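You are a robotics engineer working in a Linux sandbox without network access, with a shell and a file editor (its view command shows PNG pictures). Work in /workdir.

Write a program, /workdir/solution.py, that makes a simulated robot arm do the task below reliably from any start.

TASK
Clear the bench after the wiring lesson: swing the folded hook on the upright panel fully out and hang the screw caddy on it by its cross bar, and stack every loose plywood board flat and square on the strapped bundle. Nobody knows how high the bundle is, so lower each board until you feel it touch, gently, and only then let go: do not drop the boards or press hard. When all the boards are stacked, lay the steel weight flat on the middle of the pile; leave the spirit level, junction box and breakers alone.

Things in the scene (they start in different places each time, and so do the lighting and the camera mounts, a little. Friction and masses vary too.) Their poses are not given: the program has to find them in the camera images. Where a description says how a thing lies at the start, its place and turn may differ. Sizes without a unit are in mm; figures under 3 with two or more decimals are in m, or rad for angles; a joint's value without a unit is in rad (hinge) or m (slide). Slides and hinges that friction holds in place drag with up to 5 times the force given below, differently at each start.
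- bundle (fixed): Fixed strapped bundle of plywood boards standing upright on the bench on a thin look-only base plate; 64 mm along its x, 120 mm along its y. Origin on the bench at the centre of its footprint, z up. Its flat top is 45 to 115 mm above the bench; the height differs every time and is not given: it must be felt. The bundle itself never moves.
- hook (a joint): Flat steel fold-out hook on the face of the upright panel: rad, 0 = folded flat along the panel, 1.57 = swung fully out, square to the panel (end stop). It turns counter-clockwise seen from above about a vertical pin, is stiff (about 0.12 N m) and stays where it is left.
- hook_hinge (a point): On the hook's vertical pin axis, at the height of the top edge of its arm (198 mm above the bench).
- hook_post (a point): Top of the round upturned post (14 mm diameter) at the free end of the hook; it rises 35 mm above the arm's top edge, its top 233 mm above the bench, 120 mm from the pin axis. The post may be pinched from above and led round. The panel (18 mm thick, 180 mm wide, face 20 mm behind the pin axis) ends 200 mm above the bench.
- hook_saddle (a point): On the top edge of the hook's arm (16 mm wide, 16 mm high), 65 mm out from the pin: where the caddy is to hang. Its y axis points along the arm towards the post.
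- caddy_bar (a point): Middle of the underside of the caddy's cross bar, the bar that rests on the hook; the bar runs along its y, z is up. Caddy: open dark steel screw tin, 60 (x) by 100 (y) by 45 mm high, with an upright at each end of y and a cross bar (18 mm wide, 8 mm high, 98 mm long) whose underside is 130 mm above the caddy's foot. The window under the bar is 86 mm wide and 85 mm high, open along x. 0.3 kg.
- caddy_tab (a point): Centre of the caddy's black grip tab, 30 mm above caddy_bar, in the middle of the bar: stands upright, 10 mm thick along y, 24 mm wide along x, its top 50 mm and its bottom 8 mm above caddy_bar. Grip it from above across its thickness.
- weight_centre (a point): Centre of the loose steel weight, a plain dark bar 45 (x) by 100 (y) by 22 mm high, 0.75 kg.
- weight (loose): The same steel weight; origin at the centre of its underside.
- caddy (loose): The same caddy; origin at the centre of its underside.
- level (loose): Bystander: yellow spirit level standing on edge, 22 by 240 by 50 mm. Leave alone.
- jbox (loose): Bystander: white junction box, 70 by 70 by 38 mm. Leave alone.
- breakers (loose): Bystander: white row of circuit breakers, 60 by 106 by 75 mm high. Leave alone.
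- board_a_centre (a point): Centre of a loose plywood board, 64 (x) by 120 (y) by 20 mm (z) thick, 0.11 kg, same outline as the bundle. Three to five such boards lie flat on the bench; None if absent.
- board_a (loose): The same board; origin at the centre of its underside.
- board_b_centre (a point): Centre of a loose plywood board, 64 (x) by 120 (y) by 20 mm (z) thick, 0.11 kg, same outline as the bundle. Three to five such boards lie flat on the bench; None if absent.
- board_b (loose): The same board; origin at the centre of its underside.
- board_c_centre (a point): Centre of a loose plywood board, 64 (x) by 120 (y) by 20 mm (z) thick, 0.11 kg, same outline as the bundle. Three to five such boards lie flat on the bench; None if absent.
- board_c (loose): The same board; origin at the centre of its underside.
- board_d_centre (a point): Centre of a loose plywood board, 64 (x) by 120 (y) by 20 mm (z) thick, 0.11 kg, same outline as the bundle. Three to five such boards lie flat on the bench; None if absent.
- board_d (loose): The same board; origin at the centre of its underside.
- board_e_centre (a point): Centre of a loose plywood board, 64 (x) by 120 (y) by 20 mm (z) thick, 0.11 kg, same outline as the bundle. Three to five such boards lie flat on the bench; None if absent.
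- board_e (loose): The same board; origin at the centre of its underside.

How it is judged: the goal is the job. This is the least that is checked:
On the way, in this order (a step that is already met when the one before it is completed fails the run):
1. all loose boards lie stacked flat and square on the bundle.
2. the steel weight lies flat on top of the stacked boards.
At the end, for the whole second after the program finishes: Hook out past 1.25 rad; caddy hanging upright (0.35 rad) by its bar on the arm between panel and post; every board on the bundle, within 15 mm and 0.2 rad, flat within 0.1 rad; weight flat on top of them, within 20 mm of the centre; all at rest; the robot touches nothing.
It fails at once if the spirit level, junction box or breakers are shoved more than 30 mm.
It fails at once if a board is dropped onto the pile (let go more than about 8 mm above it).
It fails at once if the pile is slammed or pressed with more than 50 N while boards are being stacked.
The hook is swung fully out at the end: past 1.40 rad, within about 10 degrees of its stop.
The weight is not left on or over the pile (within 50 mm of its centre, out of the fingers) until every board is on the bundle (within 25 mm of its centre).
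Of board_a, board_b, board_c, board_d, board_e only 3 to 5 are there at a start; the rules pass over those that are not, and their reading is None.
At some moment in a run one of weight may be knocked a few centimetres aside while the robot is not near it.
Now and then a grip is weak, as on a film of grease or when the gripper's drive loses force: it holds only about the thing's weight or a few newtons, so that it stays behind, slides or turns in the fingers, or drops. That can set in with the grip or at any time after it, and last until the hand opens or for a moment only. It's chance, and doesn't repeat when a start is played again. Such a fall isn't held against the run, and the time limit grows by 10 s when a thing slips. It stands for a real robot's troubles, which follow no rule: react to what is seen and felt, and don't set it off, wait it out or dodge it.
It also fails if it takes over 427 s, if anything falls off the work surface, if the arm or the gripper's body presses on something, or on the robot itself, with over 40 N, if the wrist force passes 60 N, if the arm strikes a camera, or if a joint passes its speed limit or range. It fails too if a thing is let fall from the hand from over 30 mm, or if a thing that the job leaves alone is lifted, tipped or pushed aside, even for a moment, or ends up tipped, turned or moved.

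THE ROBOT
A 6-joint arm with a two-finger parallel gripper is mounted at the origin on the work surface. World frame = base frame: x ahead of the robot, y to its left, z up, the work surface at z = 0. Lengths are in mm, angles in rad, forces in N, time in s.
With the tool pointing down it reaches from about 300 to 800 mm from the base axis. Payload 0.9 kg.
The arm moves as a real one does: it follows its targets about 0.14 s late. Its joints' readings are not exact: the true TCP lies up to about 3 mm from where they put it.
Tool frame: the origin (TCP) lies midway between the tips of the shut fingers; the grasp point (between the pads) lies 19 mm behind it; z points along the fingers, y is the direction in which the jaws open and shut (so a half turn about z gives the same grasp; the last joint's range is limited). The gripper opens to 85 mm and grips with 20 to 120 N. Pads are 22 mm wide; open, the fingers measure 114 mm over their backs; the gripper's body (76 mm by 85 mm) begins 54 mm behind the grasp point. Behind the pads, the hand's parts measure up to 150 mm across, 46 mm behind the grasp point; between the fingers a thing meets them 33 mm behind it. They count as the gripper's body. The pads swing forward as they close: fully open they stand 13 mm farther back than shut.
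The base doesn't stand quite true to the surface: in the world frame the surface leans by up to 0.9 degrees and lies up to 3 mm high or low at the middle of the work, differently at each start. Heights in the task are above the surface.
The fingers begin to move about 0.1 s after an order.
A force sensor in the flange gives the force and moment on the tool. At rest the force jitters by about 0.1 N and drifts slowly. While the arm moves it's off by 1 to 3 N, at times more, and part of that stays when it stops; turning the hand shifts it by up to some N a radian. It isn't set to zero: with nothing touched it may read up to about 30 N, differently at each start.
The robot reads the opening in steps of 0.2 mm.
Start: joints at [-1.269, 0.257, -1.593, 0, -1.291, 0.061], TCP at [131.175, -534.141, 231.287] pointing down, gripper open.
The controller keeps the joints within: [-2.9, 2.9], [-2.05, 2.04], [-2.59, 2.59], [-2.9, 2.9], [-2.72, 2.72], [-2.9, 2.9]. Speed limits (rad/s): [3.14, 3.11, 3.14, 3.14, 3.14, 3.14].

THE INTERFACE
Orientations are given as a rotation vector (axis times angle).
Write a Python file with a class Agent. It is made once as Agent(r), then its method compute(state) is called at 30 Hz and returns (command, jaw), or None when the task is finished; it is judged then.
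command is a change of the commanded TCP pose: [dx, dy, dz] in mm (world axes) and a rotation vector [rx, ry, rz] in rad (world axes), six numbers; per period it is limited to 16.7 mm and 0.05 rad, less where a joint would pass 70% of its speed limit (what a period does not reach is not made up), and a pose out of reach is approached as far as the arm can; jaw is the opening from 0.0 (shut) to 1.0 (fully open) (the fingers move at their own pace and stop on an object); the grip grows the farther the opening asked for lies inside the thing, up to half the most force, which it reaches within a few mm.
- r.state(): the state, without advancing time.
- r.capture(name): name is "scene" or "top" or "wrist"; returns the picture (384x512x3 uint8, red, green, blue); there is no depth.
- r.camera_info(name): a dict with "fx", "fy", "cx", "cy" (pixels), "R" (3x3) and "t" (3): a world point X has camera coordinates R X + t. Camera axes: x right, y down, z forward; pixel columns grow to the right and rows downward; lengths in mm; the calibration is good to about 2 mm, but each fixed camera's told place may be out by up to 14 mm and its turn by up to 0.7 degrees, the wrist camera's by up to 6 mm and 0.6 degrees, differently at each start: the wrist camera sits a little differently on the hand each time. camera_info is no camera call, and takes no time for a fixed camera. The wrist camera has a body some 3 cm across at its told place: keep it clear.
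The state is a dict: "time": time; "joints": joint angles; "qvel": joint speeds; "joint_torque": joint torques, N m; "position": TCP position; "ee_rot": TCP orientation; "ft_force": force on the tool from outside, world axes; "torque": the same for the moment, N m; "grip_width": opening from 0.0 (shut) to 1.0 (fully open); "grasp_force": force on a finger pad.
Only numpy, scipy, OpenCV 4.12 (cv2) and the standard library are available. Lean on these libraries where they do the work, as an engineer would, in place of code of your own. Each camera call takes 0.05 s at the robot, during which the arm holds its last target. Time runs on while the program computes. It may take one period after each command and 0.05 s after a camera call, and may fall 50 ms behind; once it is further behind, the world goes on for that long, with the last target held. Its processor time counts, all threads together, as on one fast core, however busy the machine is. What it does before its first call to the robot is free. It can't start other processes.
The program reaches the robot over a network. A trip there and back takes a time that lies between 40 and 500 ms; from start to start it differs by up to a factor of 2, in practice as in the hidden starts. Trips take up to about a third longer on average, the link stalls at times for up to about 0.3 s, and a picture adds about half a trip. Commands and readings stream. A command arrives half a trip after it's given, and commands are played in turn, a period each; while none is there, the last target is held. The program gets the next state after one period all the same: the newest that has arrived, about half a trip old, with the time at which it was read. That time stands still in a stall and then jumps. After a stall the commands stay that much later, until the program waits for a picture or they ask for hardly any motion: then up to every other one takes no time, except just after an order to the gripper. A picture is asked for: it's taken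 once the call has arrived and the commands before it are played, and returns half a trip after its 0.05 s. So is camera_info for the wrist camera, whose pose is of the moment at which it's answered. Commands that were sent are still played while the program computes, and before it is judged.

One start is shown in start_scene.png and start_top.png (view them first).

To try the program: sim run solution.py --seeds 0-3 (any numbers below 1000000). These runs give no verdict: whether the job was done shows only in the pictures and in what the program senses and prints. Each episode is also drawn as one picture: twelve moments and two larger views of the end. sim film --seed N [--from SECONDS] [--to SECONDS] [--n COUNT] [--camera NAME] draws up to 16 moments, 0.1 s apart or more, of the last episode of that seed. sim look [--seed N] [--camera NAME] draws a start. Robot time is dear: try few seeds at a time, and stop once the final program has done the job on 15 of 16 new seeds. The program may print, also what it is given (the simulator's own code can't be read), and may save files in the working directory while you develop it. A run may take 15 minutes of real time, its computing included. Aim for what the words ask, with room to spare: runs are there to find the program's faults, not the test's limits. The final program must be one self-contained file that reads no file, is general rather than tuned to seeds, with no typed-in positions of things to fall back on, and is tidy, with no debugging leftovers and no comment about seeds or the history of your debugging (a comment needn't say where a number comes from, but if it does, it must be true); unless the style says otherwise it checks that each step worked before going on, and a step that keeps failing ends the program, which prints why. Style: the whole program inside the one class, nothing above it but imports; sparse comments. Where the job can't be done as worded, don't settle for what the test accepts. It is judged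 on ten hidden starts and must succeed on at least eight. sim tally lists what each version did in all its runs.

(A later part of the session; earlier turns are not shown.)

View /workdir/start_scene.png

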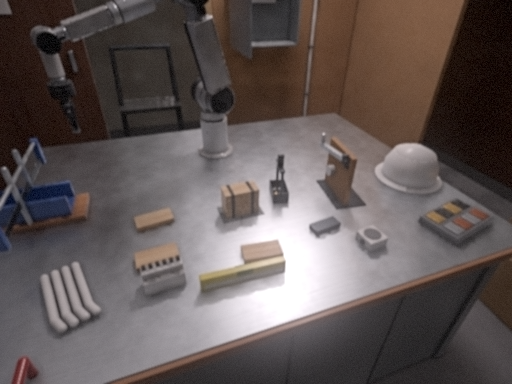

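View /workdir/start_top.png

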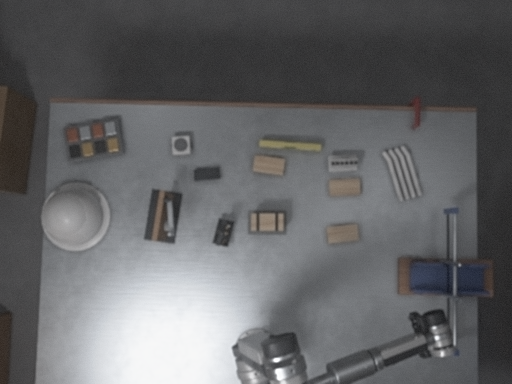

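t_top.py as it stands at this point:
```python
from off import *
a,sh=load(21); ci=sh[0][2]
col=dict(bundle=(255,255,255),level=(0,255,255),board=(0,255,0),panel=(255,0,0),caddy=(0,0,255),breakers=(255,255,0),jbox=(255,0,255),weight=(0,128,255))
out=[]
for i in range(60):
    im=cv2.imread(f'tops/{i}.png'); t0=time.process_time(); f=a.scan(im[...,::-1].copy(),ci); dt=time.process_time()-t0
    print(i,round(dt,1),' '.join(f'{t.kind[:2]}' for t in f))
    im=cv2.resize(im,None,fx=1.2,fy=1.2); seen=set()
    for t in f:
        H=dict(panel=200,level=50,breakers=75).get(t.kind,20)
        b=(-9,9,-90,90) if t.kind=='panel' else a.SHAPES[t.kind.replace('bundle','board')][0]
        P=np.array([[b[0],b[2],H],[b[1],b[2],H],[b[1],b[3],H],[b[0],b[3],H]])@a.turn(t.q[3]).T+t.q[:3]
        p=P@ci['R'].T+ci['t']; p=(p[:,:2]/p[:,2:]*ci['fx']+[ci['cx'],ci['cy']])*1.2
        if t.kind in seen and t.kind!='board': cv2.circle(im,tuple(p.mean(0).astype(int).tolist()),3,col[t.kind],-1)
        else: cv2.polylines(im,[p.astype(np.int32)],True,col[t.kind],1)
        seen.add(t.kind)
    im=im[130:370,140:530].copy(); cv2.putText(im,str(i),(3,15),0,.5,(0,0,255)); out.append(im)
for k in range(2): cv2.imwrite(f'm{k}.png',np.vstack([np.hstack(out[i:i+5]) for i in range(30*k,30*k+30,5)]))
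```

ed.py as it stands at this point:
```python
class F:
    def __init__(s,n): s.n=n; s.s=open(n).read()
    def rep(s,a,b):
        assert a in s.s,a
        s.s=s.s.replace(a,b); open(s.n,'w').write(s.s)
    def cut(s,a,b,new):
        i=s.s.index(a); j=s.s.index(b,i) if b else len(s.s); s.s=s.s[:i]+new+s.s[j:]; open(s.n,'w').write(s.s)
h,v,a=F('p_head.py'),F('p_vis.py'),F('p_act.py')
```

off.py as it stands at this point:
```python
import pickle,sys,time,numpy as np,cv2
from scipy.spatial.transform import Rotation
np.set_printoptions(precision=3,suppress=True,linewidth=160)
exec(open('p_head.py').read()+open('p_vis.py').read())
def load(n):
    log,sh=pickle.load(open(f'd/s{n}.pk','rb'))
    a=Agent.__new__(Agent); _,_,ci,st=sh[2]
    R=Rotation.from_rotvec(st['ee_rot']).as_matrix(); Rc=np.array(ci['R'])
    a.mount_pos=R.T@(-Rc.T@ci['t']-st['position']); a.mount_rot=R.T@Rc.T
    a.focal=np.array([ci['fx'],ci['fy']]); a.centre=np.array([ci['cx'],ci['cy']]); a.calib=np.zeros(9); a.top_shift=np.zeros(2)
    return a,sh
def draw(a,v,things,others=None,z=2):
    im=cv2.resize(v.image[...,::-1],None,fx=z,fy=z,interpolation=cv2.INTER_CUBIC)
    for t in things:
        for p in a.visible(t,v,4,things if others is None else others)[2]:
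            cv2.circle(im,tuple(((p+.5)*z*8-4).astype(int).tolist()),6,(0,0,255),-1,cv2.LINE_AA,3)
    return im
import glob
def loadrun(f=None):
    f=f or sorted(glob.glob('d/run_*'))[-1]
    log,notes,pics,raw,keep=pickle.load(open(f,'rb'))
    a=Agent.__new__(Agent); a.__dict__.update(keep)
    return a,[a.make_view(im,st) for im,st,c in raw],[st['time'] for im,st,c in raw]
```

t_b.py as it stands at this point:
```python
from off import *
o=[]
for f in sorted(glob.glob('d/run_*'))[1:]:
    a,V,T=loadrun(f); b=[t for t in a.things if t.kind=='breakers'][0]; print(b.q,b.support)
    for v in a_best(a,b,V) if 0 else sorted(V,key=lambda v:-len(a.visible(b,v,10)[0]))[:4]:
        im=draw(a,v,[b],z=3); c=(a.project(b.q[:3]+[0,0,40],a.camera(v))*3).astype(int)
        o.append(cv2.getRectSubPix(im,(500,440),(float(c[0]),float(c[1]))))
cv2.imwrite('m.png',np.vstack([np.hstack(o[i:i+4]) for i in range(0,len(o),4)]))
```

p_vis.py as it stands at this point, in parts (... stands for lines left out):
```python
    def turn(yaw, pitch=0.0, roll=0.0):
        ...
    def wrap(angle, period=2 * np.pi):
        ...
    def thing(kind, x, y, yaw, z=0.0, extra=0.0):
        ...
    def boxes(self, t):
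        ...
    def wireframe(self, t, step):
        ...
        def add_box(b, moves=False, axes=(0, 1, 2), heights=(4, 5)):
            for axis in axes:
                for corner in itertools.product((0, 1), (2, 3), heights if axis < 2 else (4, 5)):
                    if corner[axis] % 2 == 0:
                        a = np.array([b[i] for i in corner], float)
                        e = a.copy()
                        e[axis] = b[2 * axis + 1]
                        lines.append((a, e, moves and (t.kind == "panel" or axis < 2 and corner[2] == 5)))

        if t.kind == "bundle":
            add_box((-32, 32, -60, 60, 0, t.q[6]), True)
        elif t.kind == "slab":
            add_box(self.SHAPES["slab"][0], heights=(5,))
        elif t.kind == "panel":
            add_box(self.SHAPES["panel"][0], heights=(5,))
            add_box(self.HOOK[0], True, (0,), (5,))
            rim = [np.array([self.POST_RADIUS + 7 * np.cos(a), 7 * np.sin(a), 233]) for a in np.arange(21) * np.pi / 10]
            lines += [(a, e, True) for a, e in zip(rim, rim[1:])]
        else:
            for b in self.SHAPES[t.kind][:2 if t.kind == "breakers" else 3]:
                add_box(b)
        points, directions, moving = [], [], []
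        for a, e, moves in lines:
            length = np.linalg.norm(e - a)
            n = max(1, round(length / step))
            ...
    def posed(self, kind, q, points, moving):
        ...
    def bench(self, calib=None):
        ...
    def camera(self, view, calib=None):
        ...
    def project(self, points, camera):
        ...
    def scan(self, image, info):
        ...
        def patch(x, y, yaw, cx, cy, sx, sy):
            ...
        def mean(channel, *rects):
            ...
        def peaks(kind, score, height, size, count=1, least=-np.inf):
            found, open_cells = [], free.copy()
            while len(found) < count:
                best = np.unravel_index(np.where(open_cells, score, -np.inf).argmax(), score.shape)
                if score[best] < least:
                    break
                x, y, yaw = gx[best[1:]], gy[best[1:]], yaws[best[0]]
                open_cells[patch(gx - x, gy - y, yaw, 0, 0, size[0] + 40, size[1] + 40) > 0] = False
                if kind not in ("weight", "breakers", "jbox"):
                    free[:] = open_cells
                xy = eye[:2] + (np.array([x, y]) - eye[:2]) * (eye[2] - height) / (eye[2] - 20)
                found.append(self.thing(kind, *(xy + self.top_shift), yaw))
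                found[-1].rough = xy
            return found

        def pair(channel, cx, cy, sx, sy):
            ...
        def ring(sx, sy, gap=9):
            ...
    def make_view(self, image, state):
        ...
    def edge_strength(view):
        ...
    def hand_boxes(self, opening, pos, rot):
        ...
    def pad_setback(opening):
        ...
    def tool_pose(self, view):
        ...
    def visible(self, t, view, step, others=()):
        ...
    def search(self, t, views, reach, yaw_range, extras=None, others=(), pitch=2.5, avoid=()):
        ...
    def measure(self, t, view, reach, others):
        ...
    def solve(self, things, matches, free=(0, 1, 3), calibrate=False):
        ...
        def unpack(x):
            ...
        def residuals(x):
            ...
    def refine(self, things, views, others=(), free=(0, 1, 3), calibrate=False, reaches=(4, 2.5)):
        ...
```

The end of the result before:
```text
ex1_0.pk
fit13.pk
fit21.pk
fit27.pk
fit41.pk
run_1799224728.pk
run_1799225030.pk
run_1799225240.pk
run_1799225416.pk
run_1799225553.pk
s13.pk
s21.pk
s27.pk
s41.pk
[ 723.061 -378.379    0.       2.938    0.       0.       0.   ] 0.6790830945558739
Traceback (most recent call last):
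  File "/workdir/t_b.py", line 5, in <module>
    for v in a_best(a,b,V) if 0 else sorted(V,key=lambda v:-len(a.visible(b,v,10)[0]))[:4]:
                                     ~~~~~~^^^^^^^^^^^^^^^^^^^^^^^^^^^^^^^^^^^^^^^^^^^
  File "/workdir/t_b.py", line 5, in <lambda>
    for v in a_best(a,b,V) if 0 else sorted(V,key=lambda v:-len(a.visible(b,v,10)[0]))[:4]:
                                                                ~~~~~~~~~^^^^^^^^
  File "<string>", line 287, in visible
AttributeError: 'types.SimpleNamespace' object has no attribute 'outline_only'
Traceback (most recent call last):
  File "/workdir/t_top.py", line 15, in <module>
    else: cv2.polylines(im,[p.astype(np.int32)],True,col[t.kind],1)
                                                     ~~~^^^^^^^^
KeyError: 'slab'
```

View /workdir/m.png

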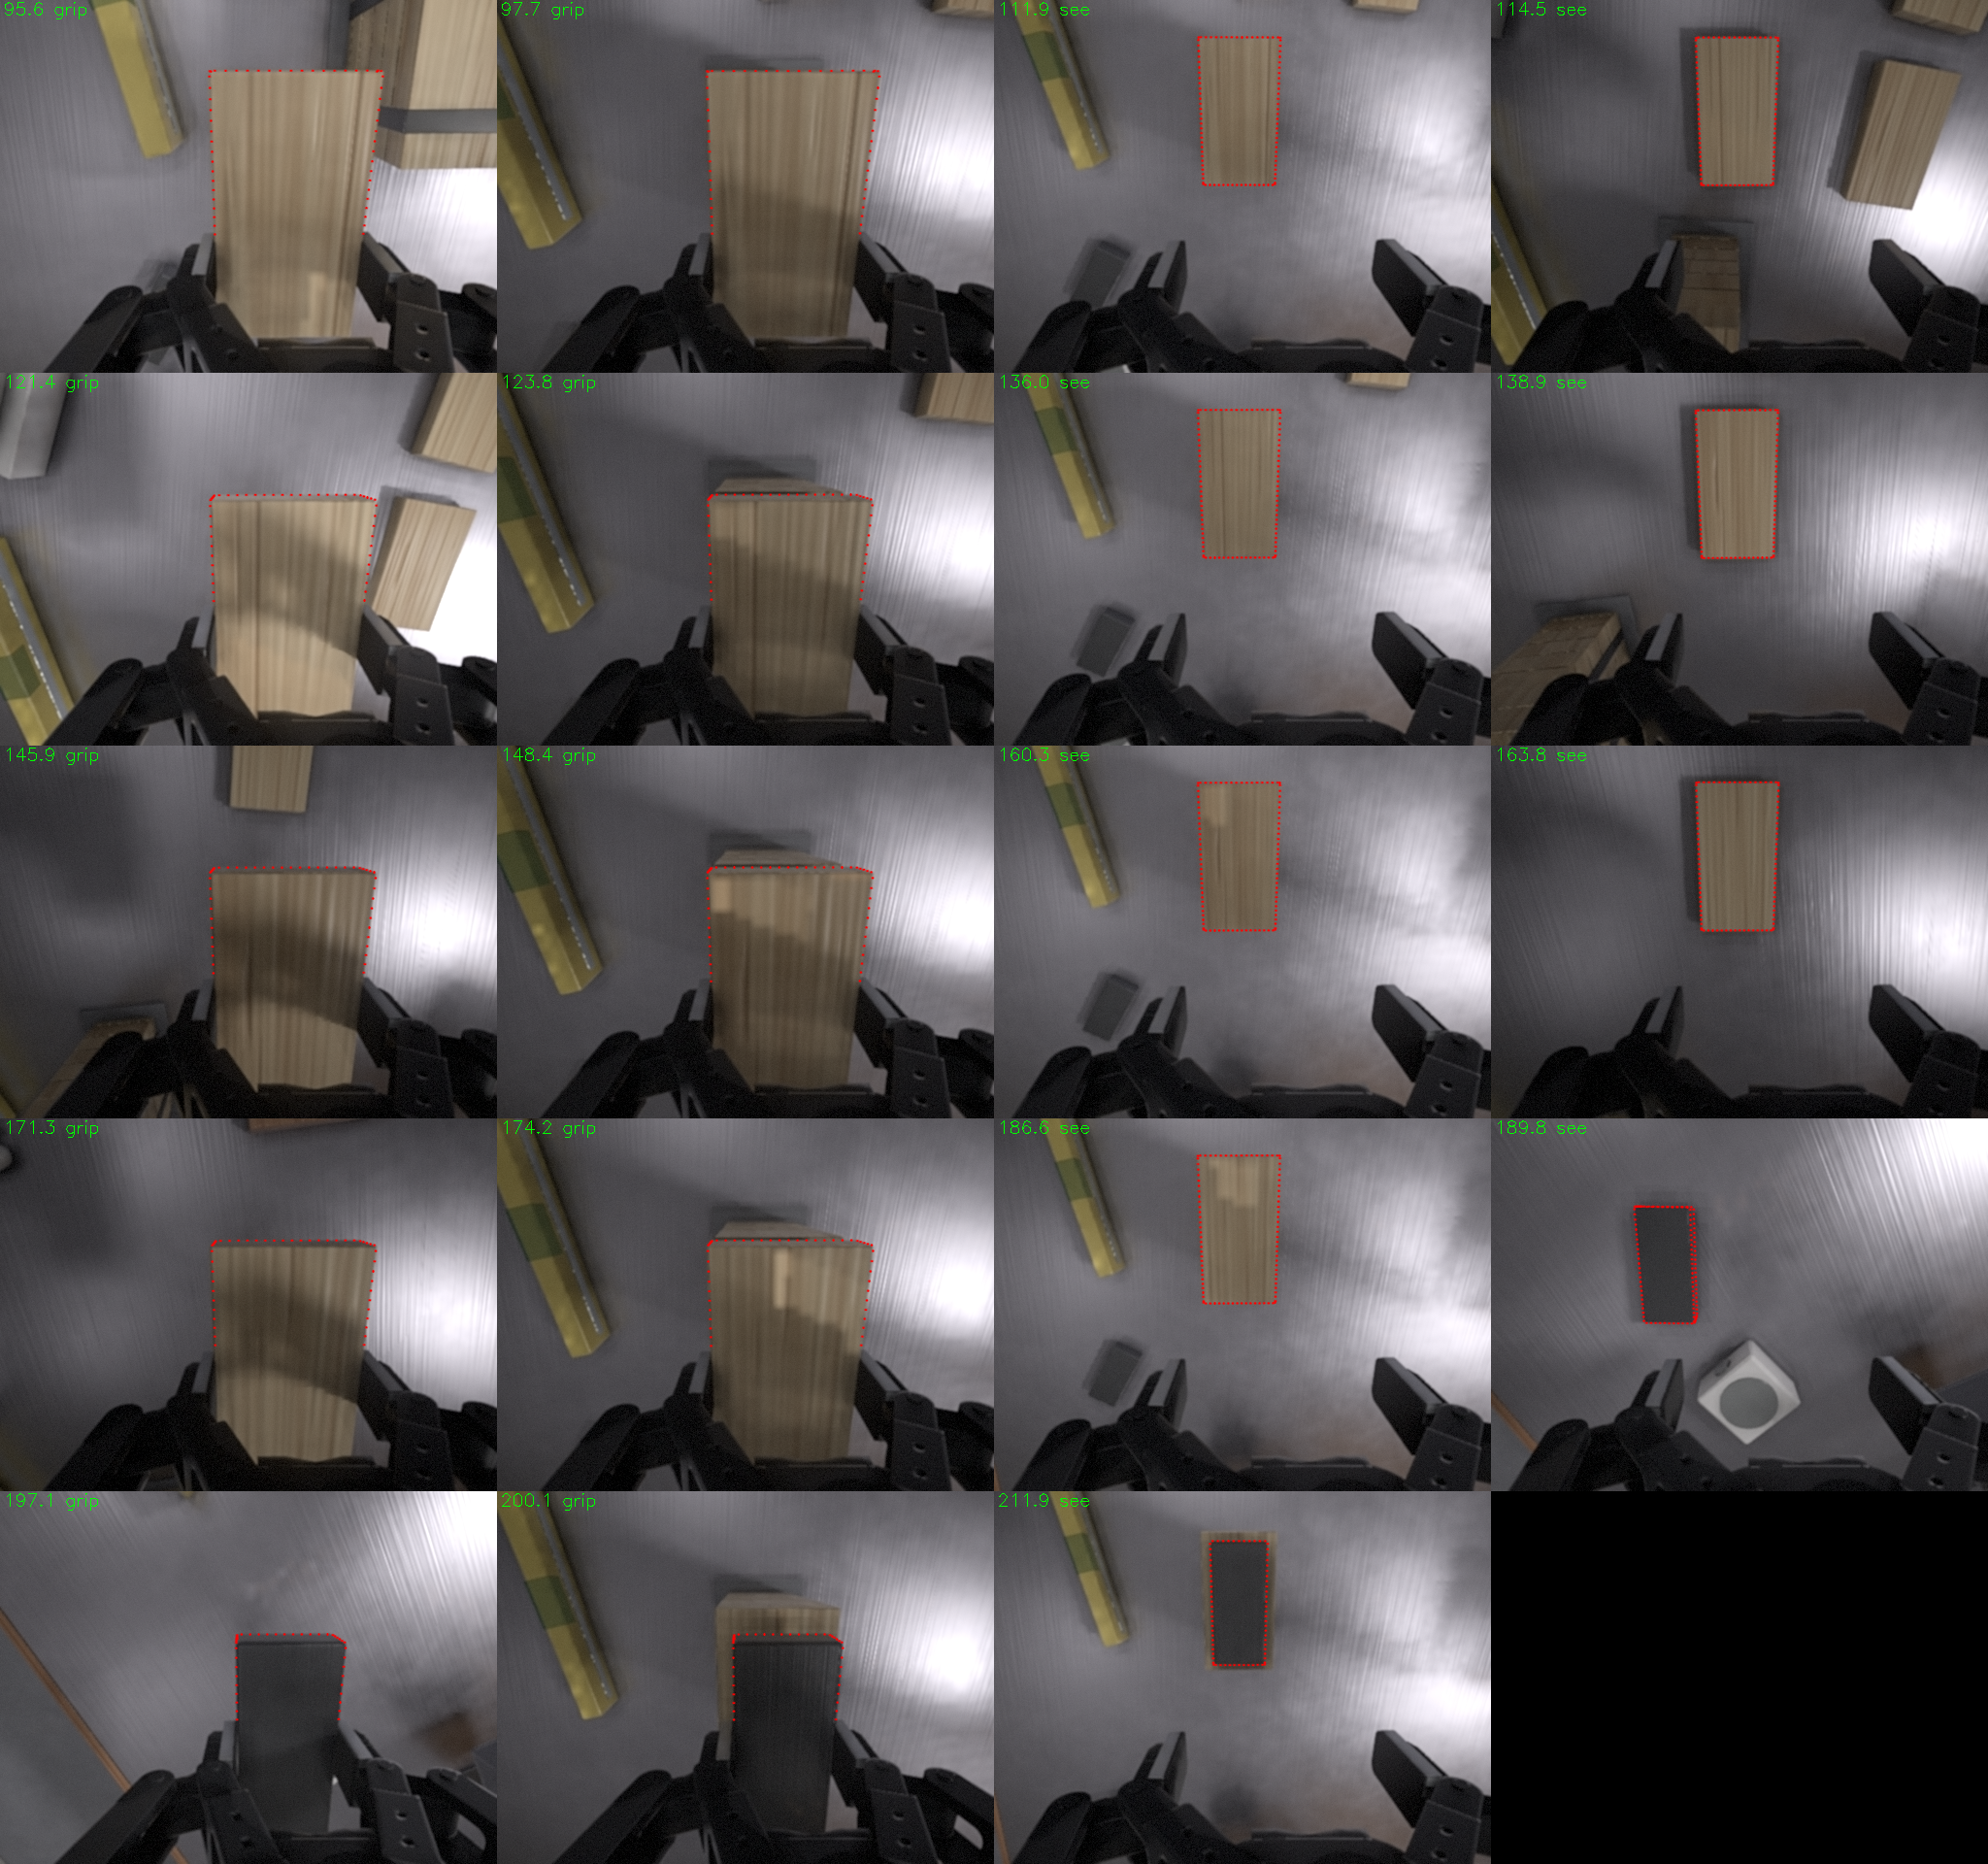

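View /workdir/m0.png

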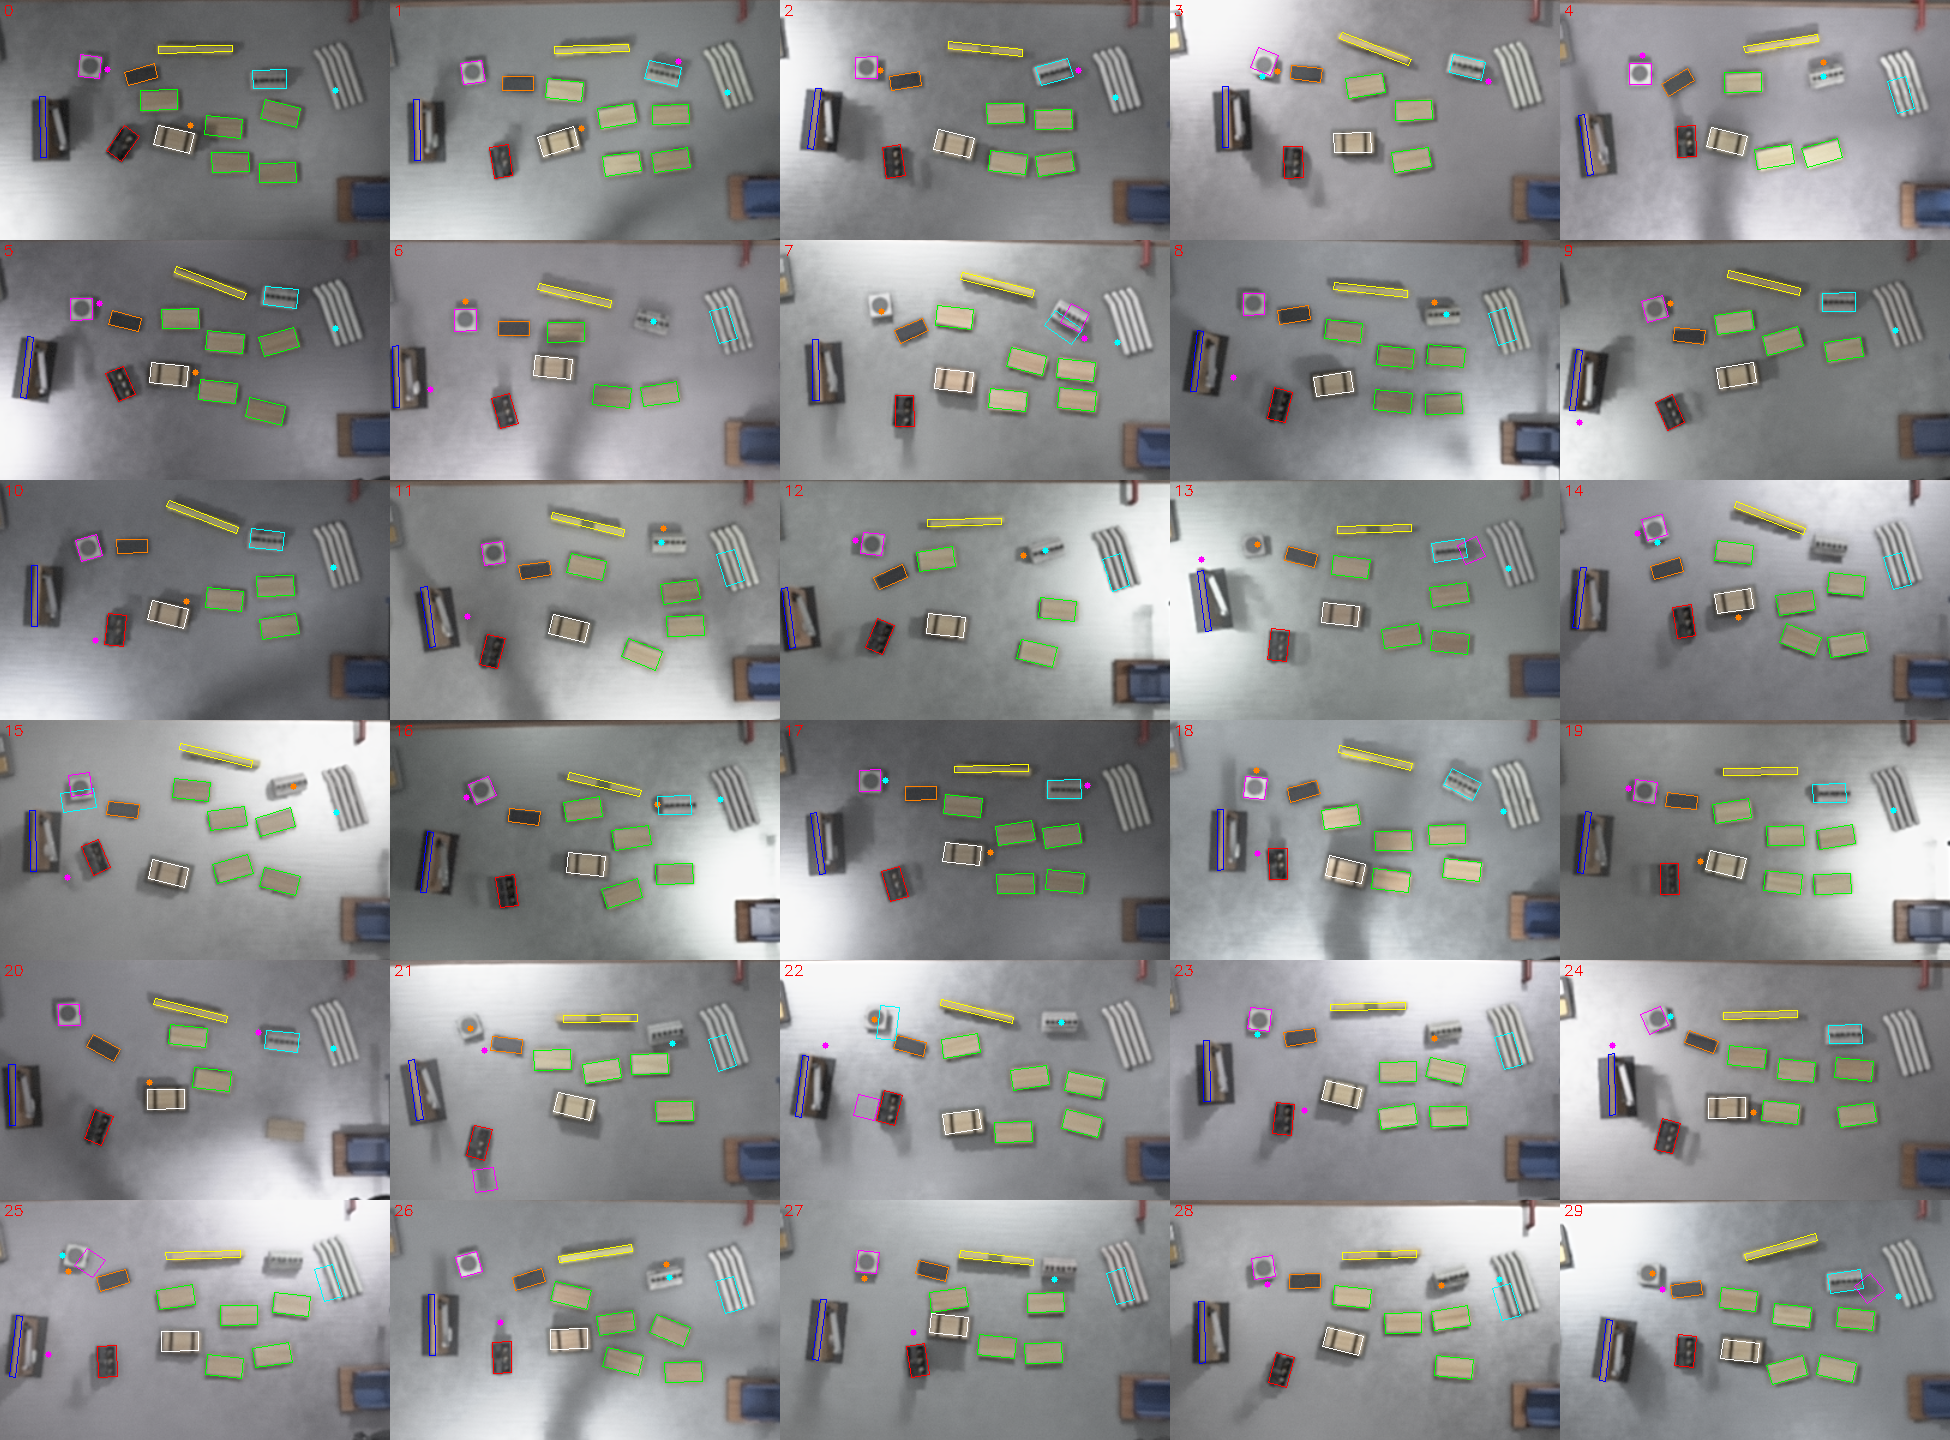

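```bash
cd /workdir; sed -i 's/panel/slab/g' t_top.py; sed -i "s/; print(b.q,b.support)/; b.outline_only=False; print(b.q,b.support)/" t_b.py; python3 t_b.py; python3 t_top.py >/dev/null
```

```text
[ 723.061 -378.379    0.       2.938    0.       0.       0.   ] 0.6790830945558739
[ 702.382 -332.053    0.      -0.024    0.       0.       0.   ] 0.44931506849315067
[ 740.694 -349.583    0.       2.846    0.       0.       0.   ] 0.4604591836734694
[684.409 272.917   0.      0.147   0.      0.      0.   ] 0.3177966101694915
```

View /workdir/m.png

View /workdir/m0.png

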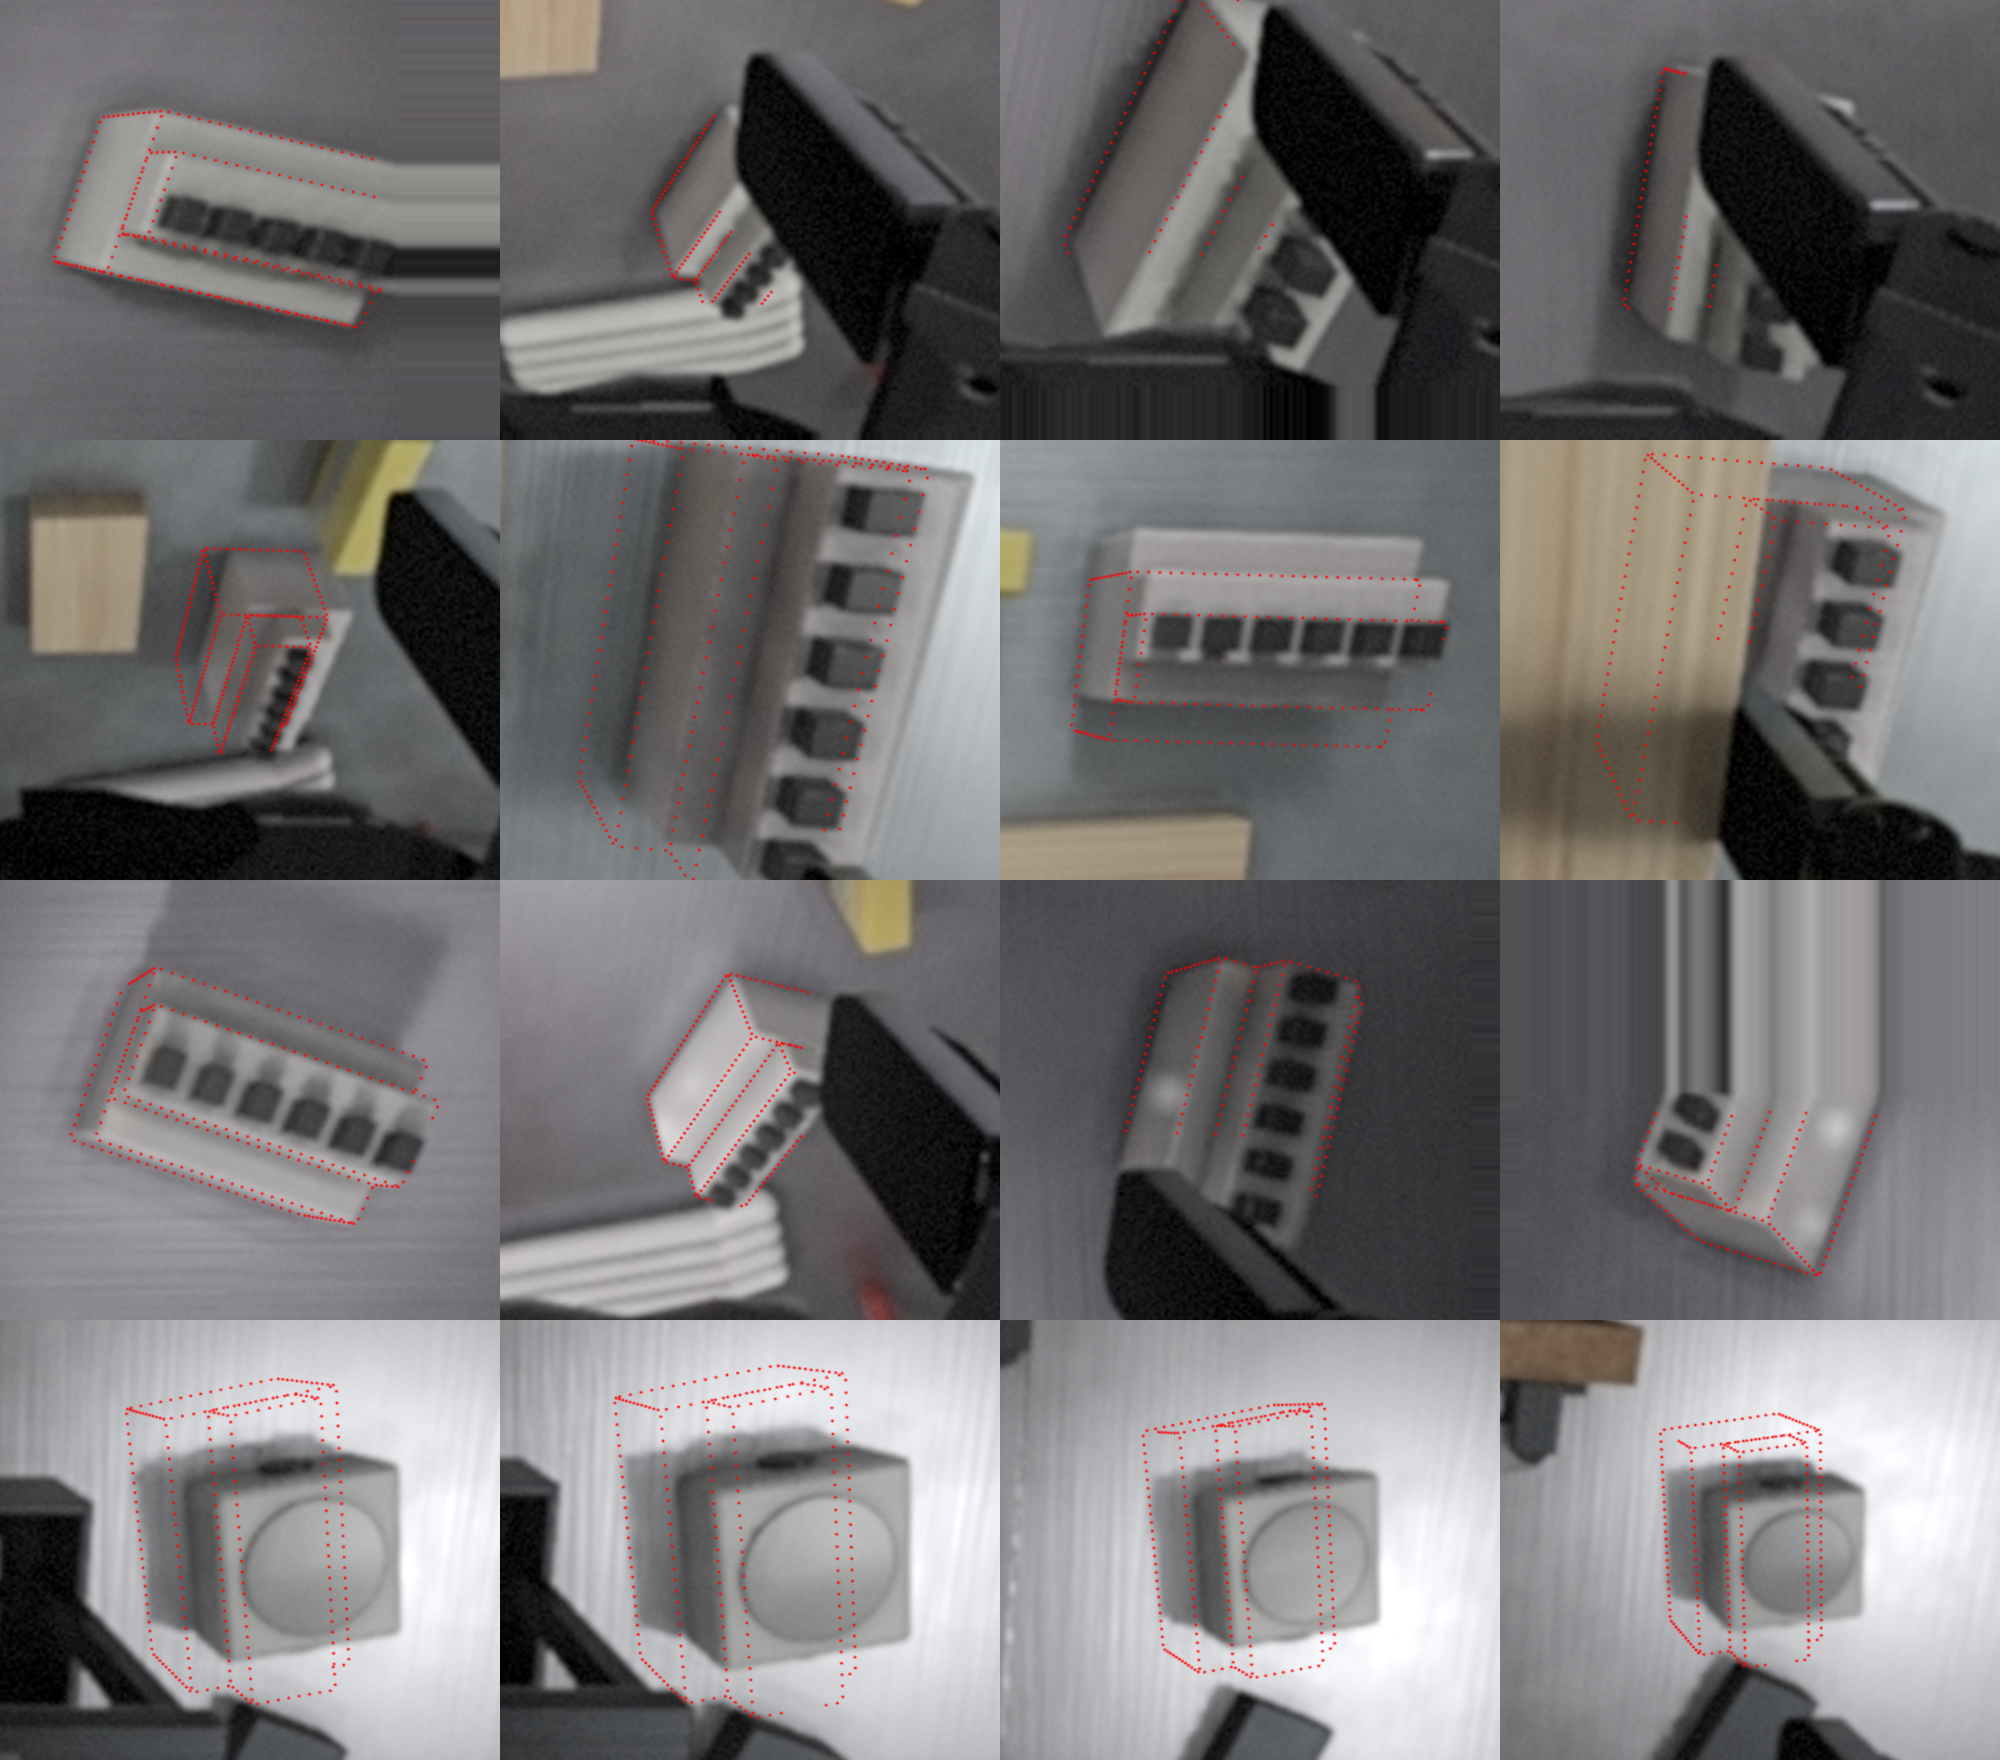

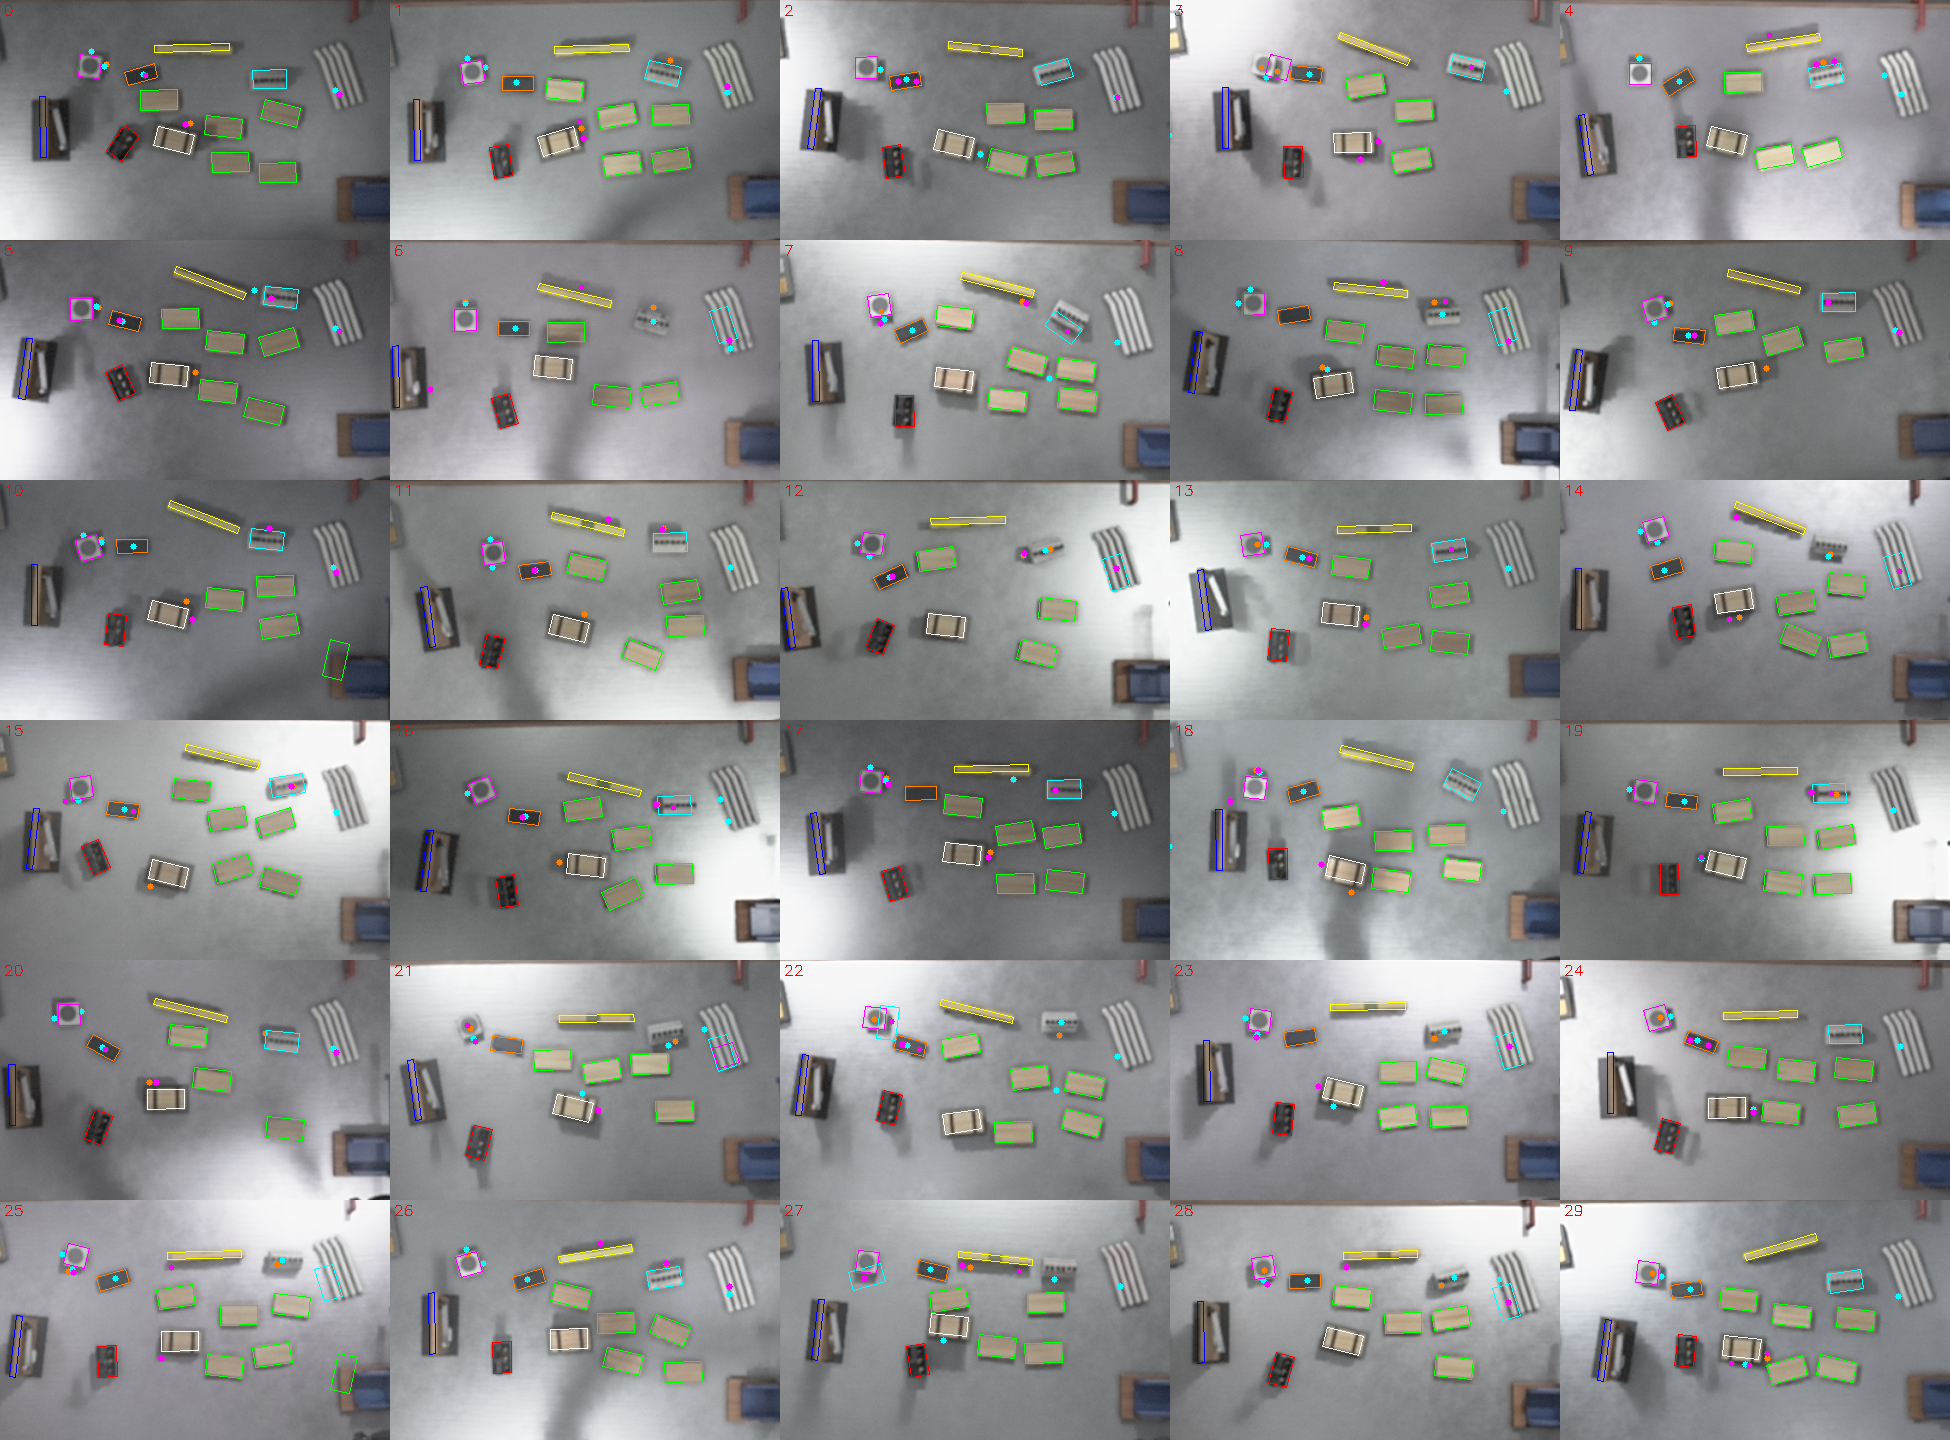

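```bash
cd /workdir; python3 - <<'E'
from ed import *
v.rep("""                add_box(b)
""","""                add_box(b)
        if t.kind == "breakers":
            for y in np.arange(-2.5, 3) * 17.6:
                add_box((-6, 6, y - 5.5, y + 5.5, 68, 75), axes=(0, 1), heights=(5,))
""")
v.rep("""                if kind not in ("weight", "breakers", "jbox"):
                    free[:] = open_cells
""","""                if kind not in ("weight", "breakers", "jbox"):
                    free[patch(gx - x, gy - y, yaw, 0, 0, size[0] + 40, size[1] + 10) > 0] = False
""")
E
cat > t_b.py <<'E'
from off import *
o=[]
init={0:(723,-378,2.94),1:(702,-332,0),2:(740,-349,2.85),3:(735,-310,.1)}
for k,f in enumerate(sorted(glob.glob('d/run_*'))[1:5]):
    a,V,T=loadrun(f); b=a.thing('breakers',*init[k]); V=V[:7]
    for t in a.things: t.outline_only=False
    oth=[t for t in a.things if t.kind in('board','bundle') and t.q[2]==0]
    vs=sorted(V,key=lambda v:-len(a.visible(b,v,10)[0]))
    sc=a.search(b,vs[:2],40,.31); a.refine([b],V); print(sc,b.q,b.support,b.contrast)
    for v in vs[:3]:
        im=draw(a,v,[b],z=4); c=(a.project(b.q[:3]+[0,0,40],a.camera(v))*4).astype(int)
        o.append(cv2.getRectSubPix(im,(560,440),(float(c[0]),float(c[1]))))
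cv2.imwrite('m.png',np.vstack([np.hstack(o[i:i+3]) for i in range(0,len(o),3)]))
E
python3 t_b.py
```

View /workdir/m.png

```text
0.5135465958539177 [ 723.039 -378.422    0.       2.938    0.       0.       0.   ] 0.6017699115044248 0.510936765145481
0.40043715205058517 [ 716.514 -331.586    0.      -0.028    0.       0.       0.   ] 0.549618320610687 0.42309846738133283
0.44393830944877527 [ 740.471 -349.482    0.       2.847    0.       0.       0.   ] 0.46727089627391744 0.3529315811850183
0.487456340415805 [ 732.751 -305.099    0.       0.096    0.       0.       0.   ] 0.514763779527559 0.4318938893898355
```

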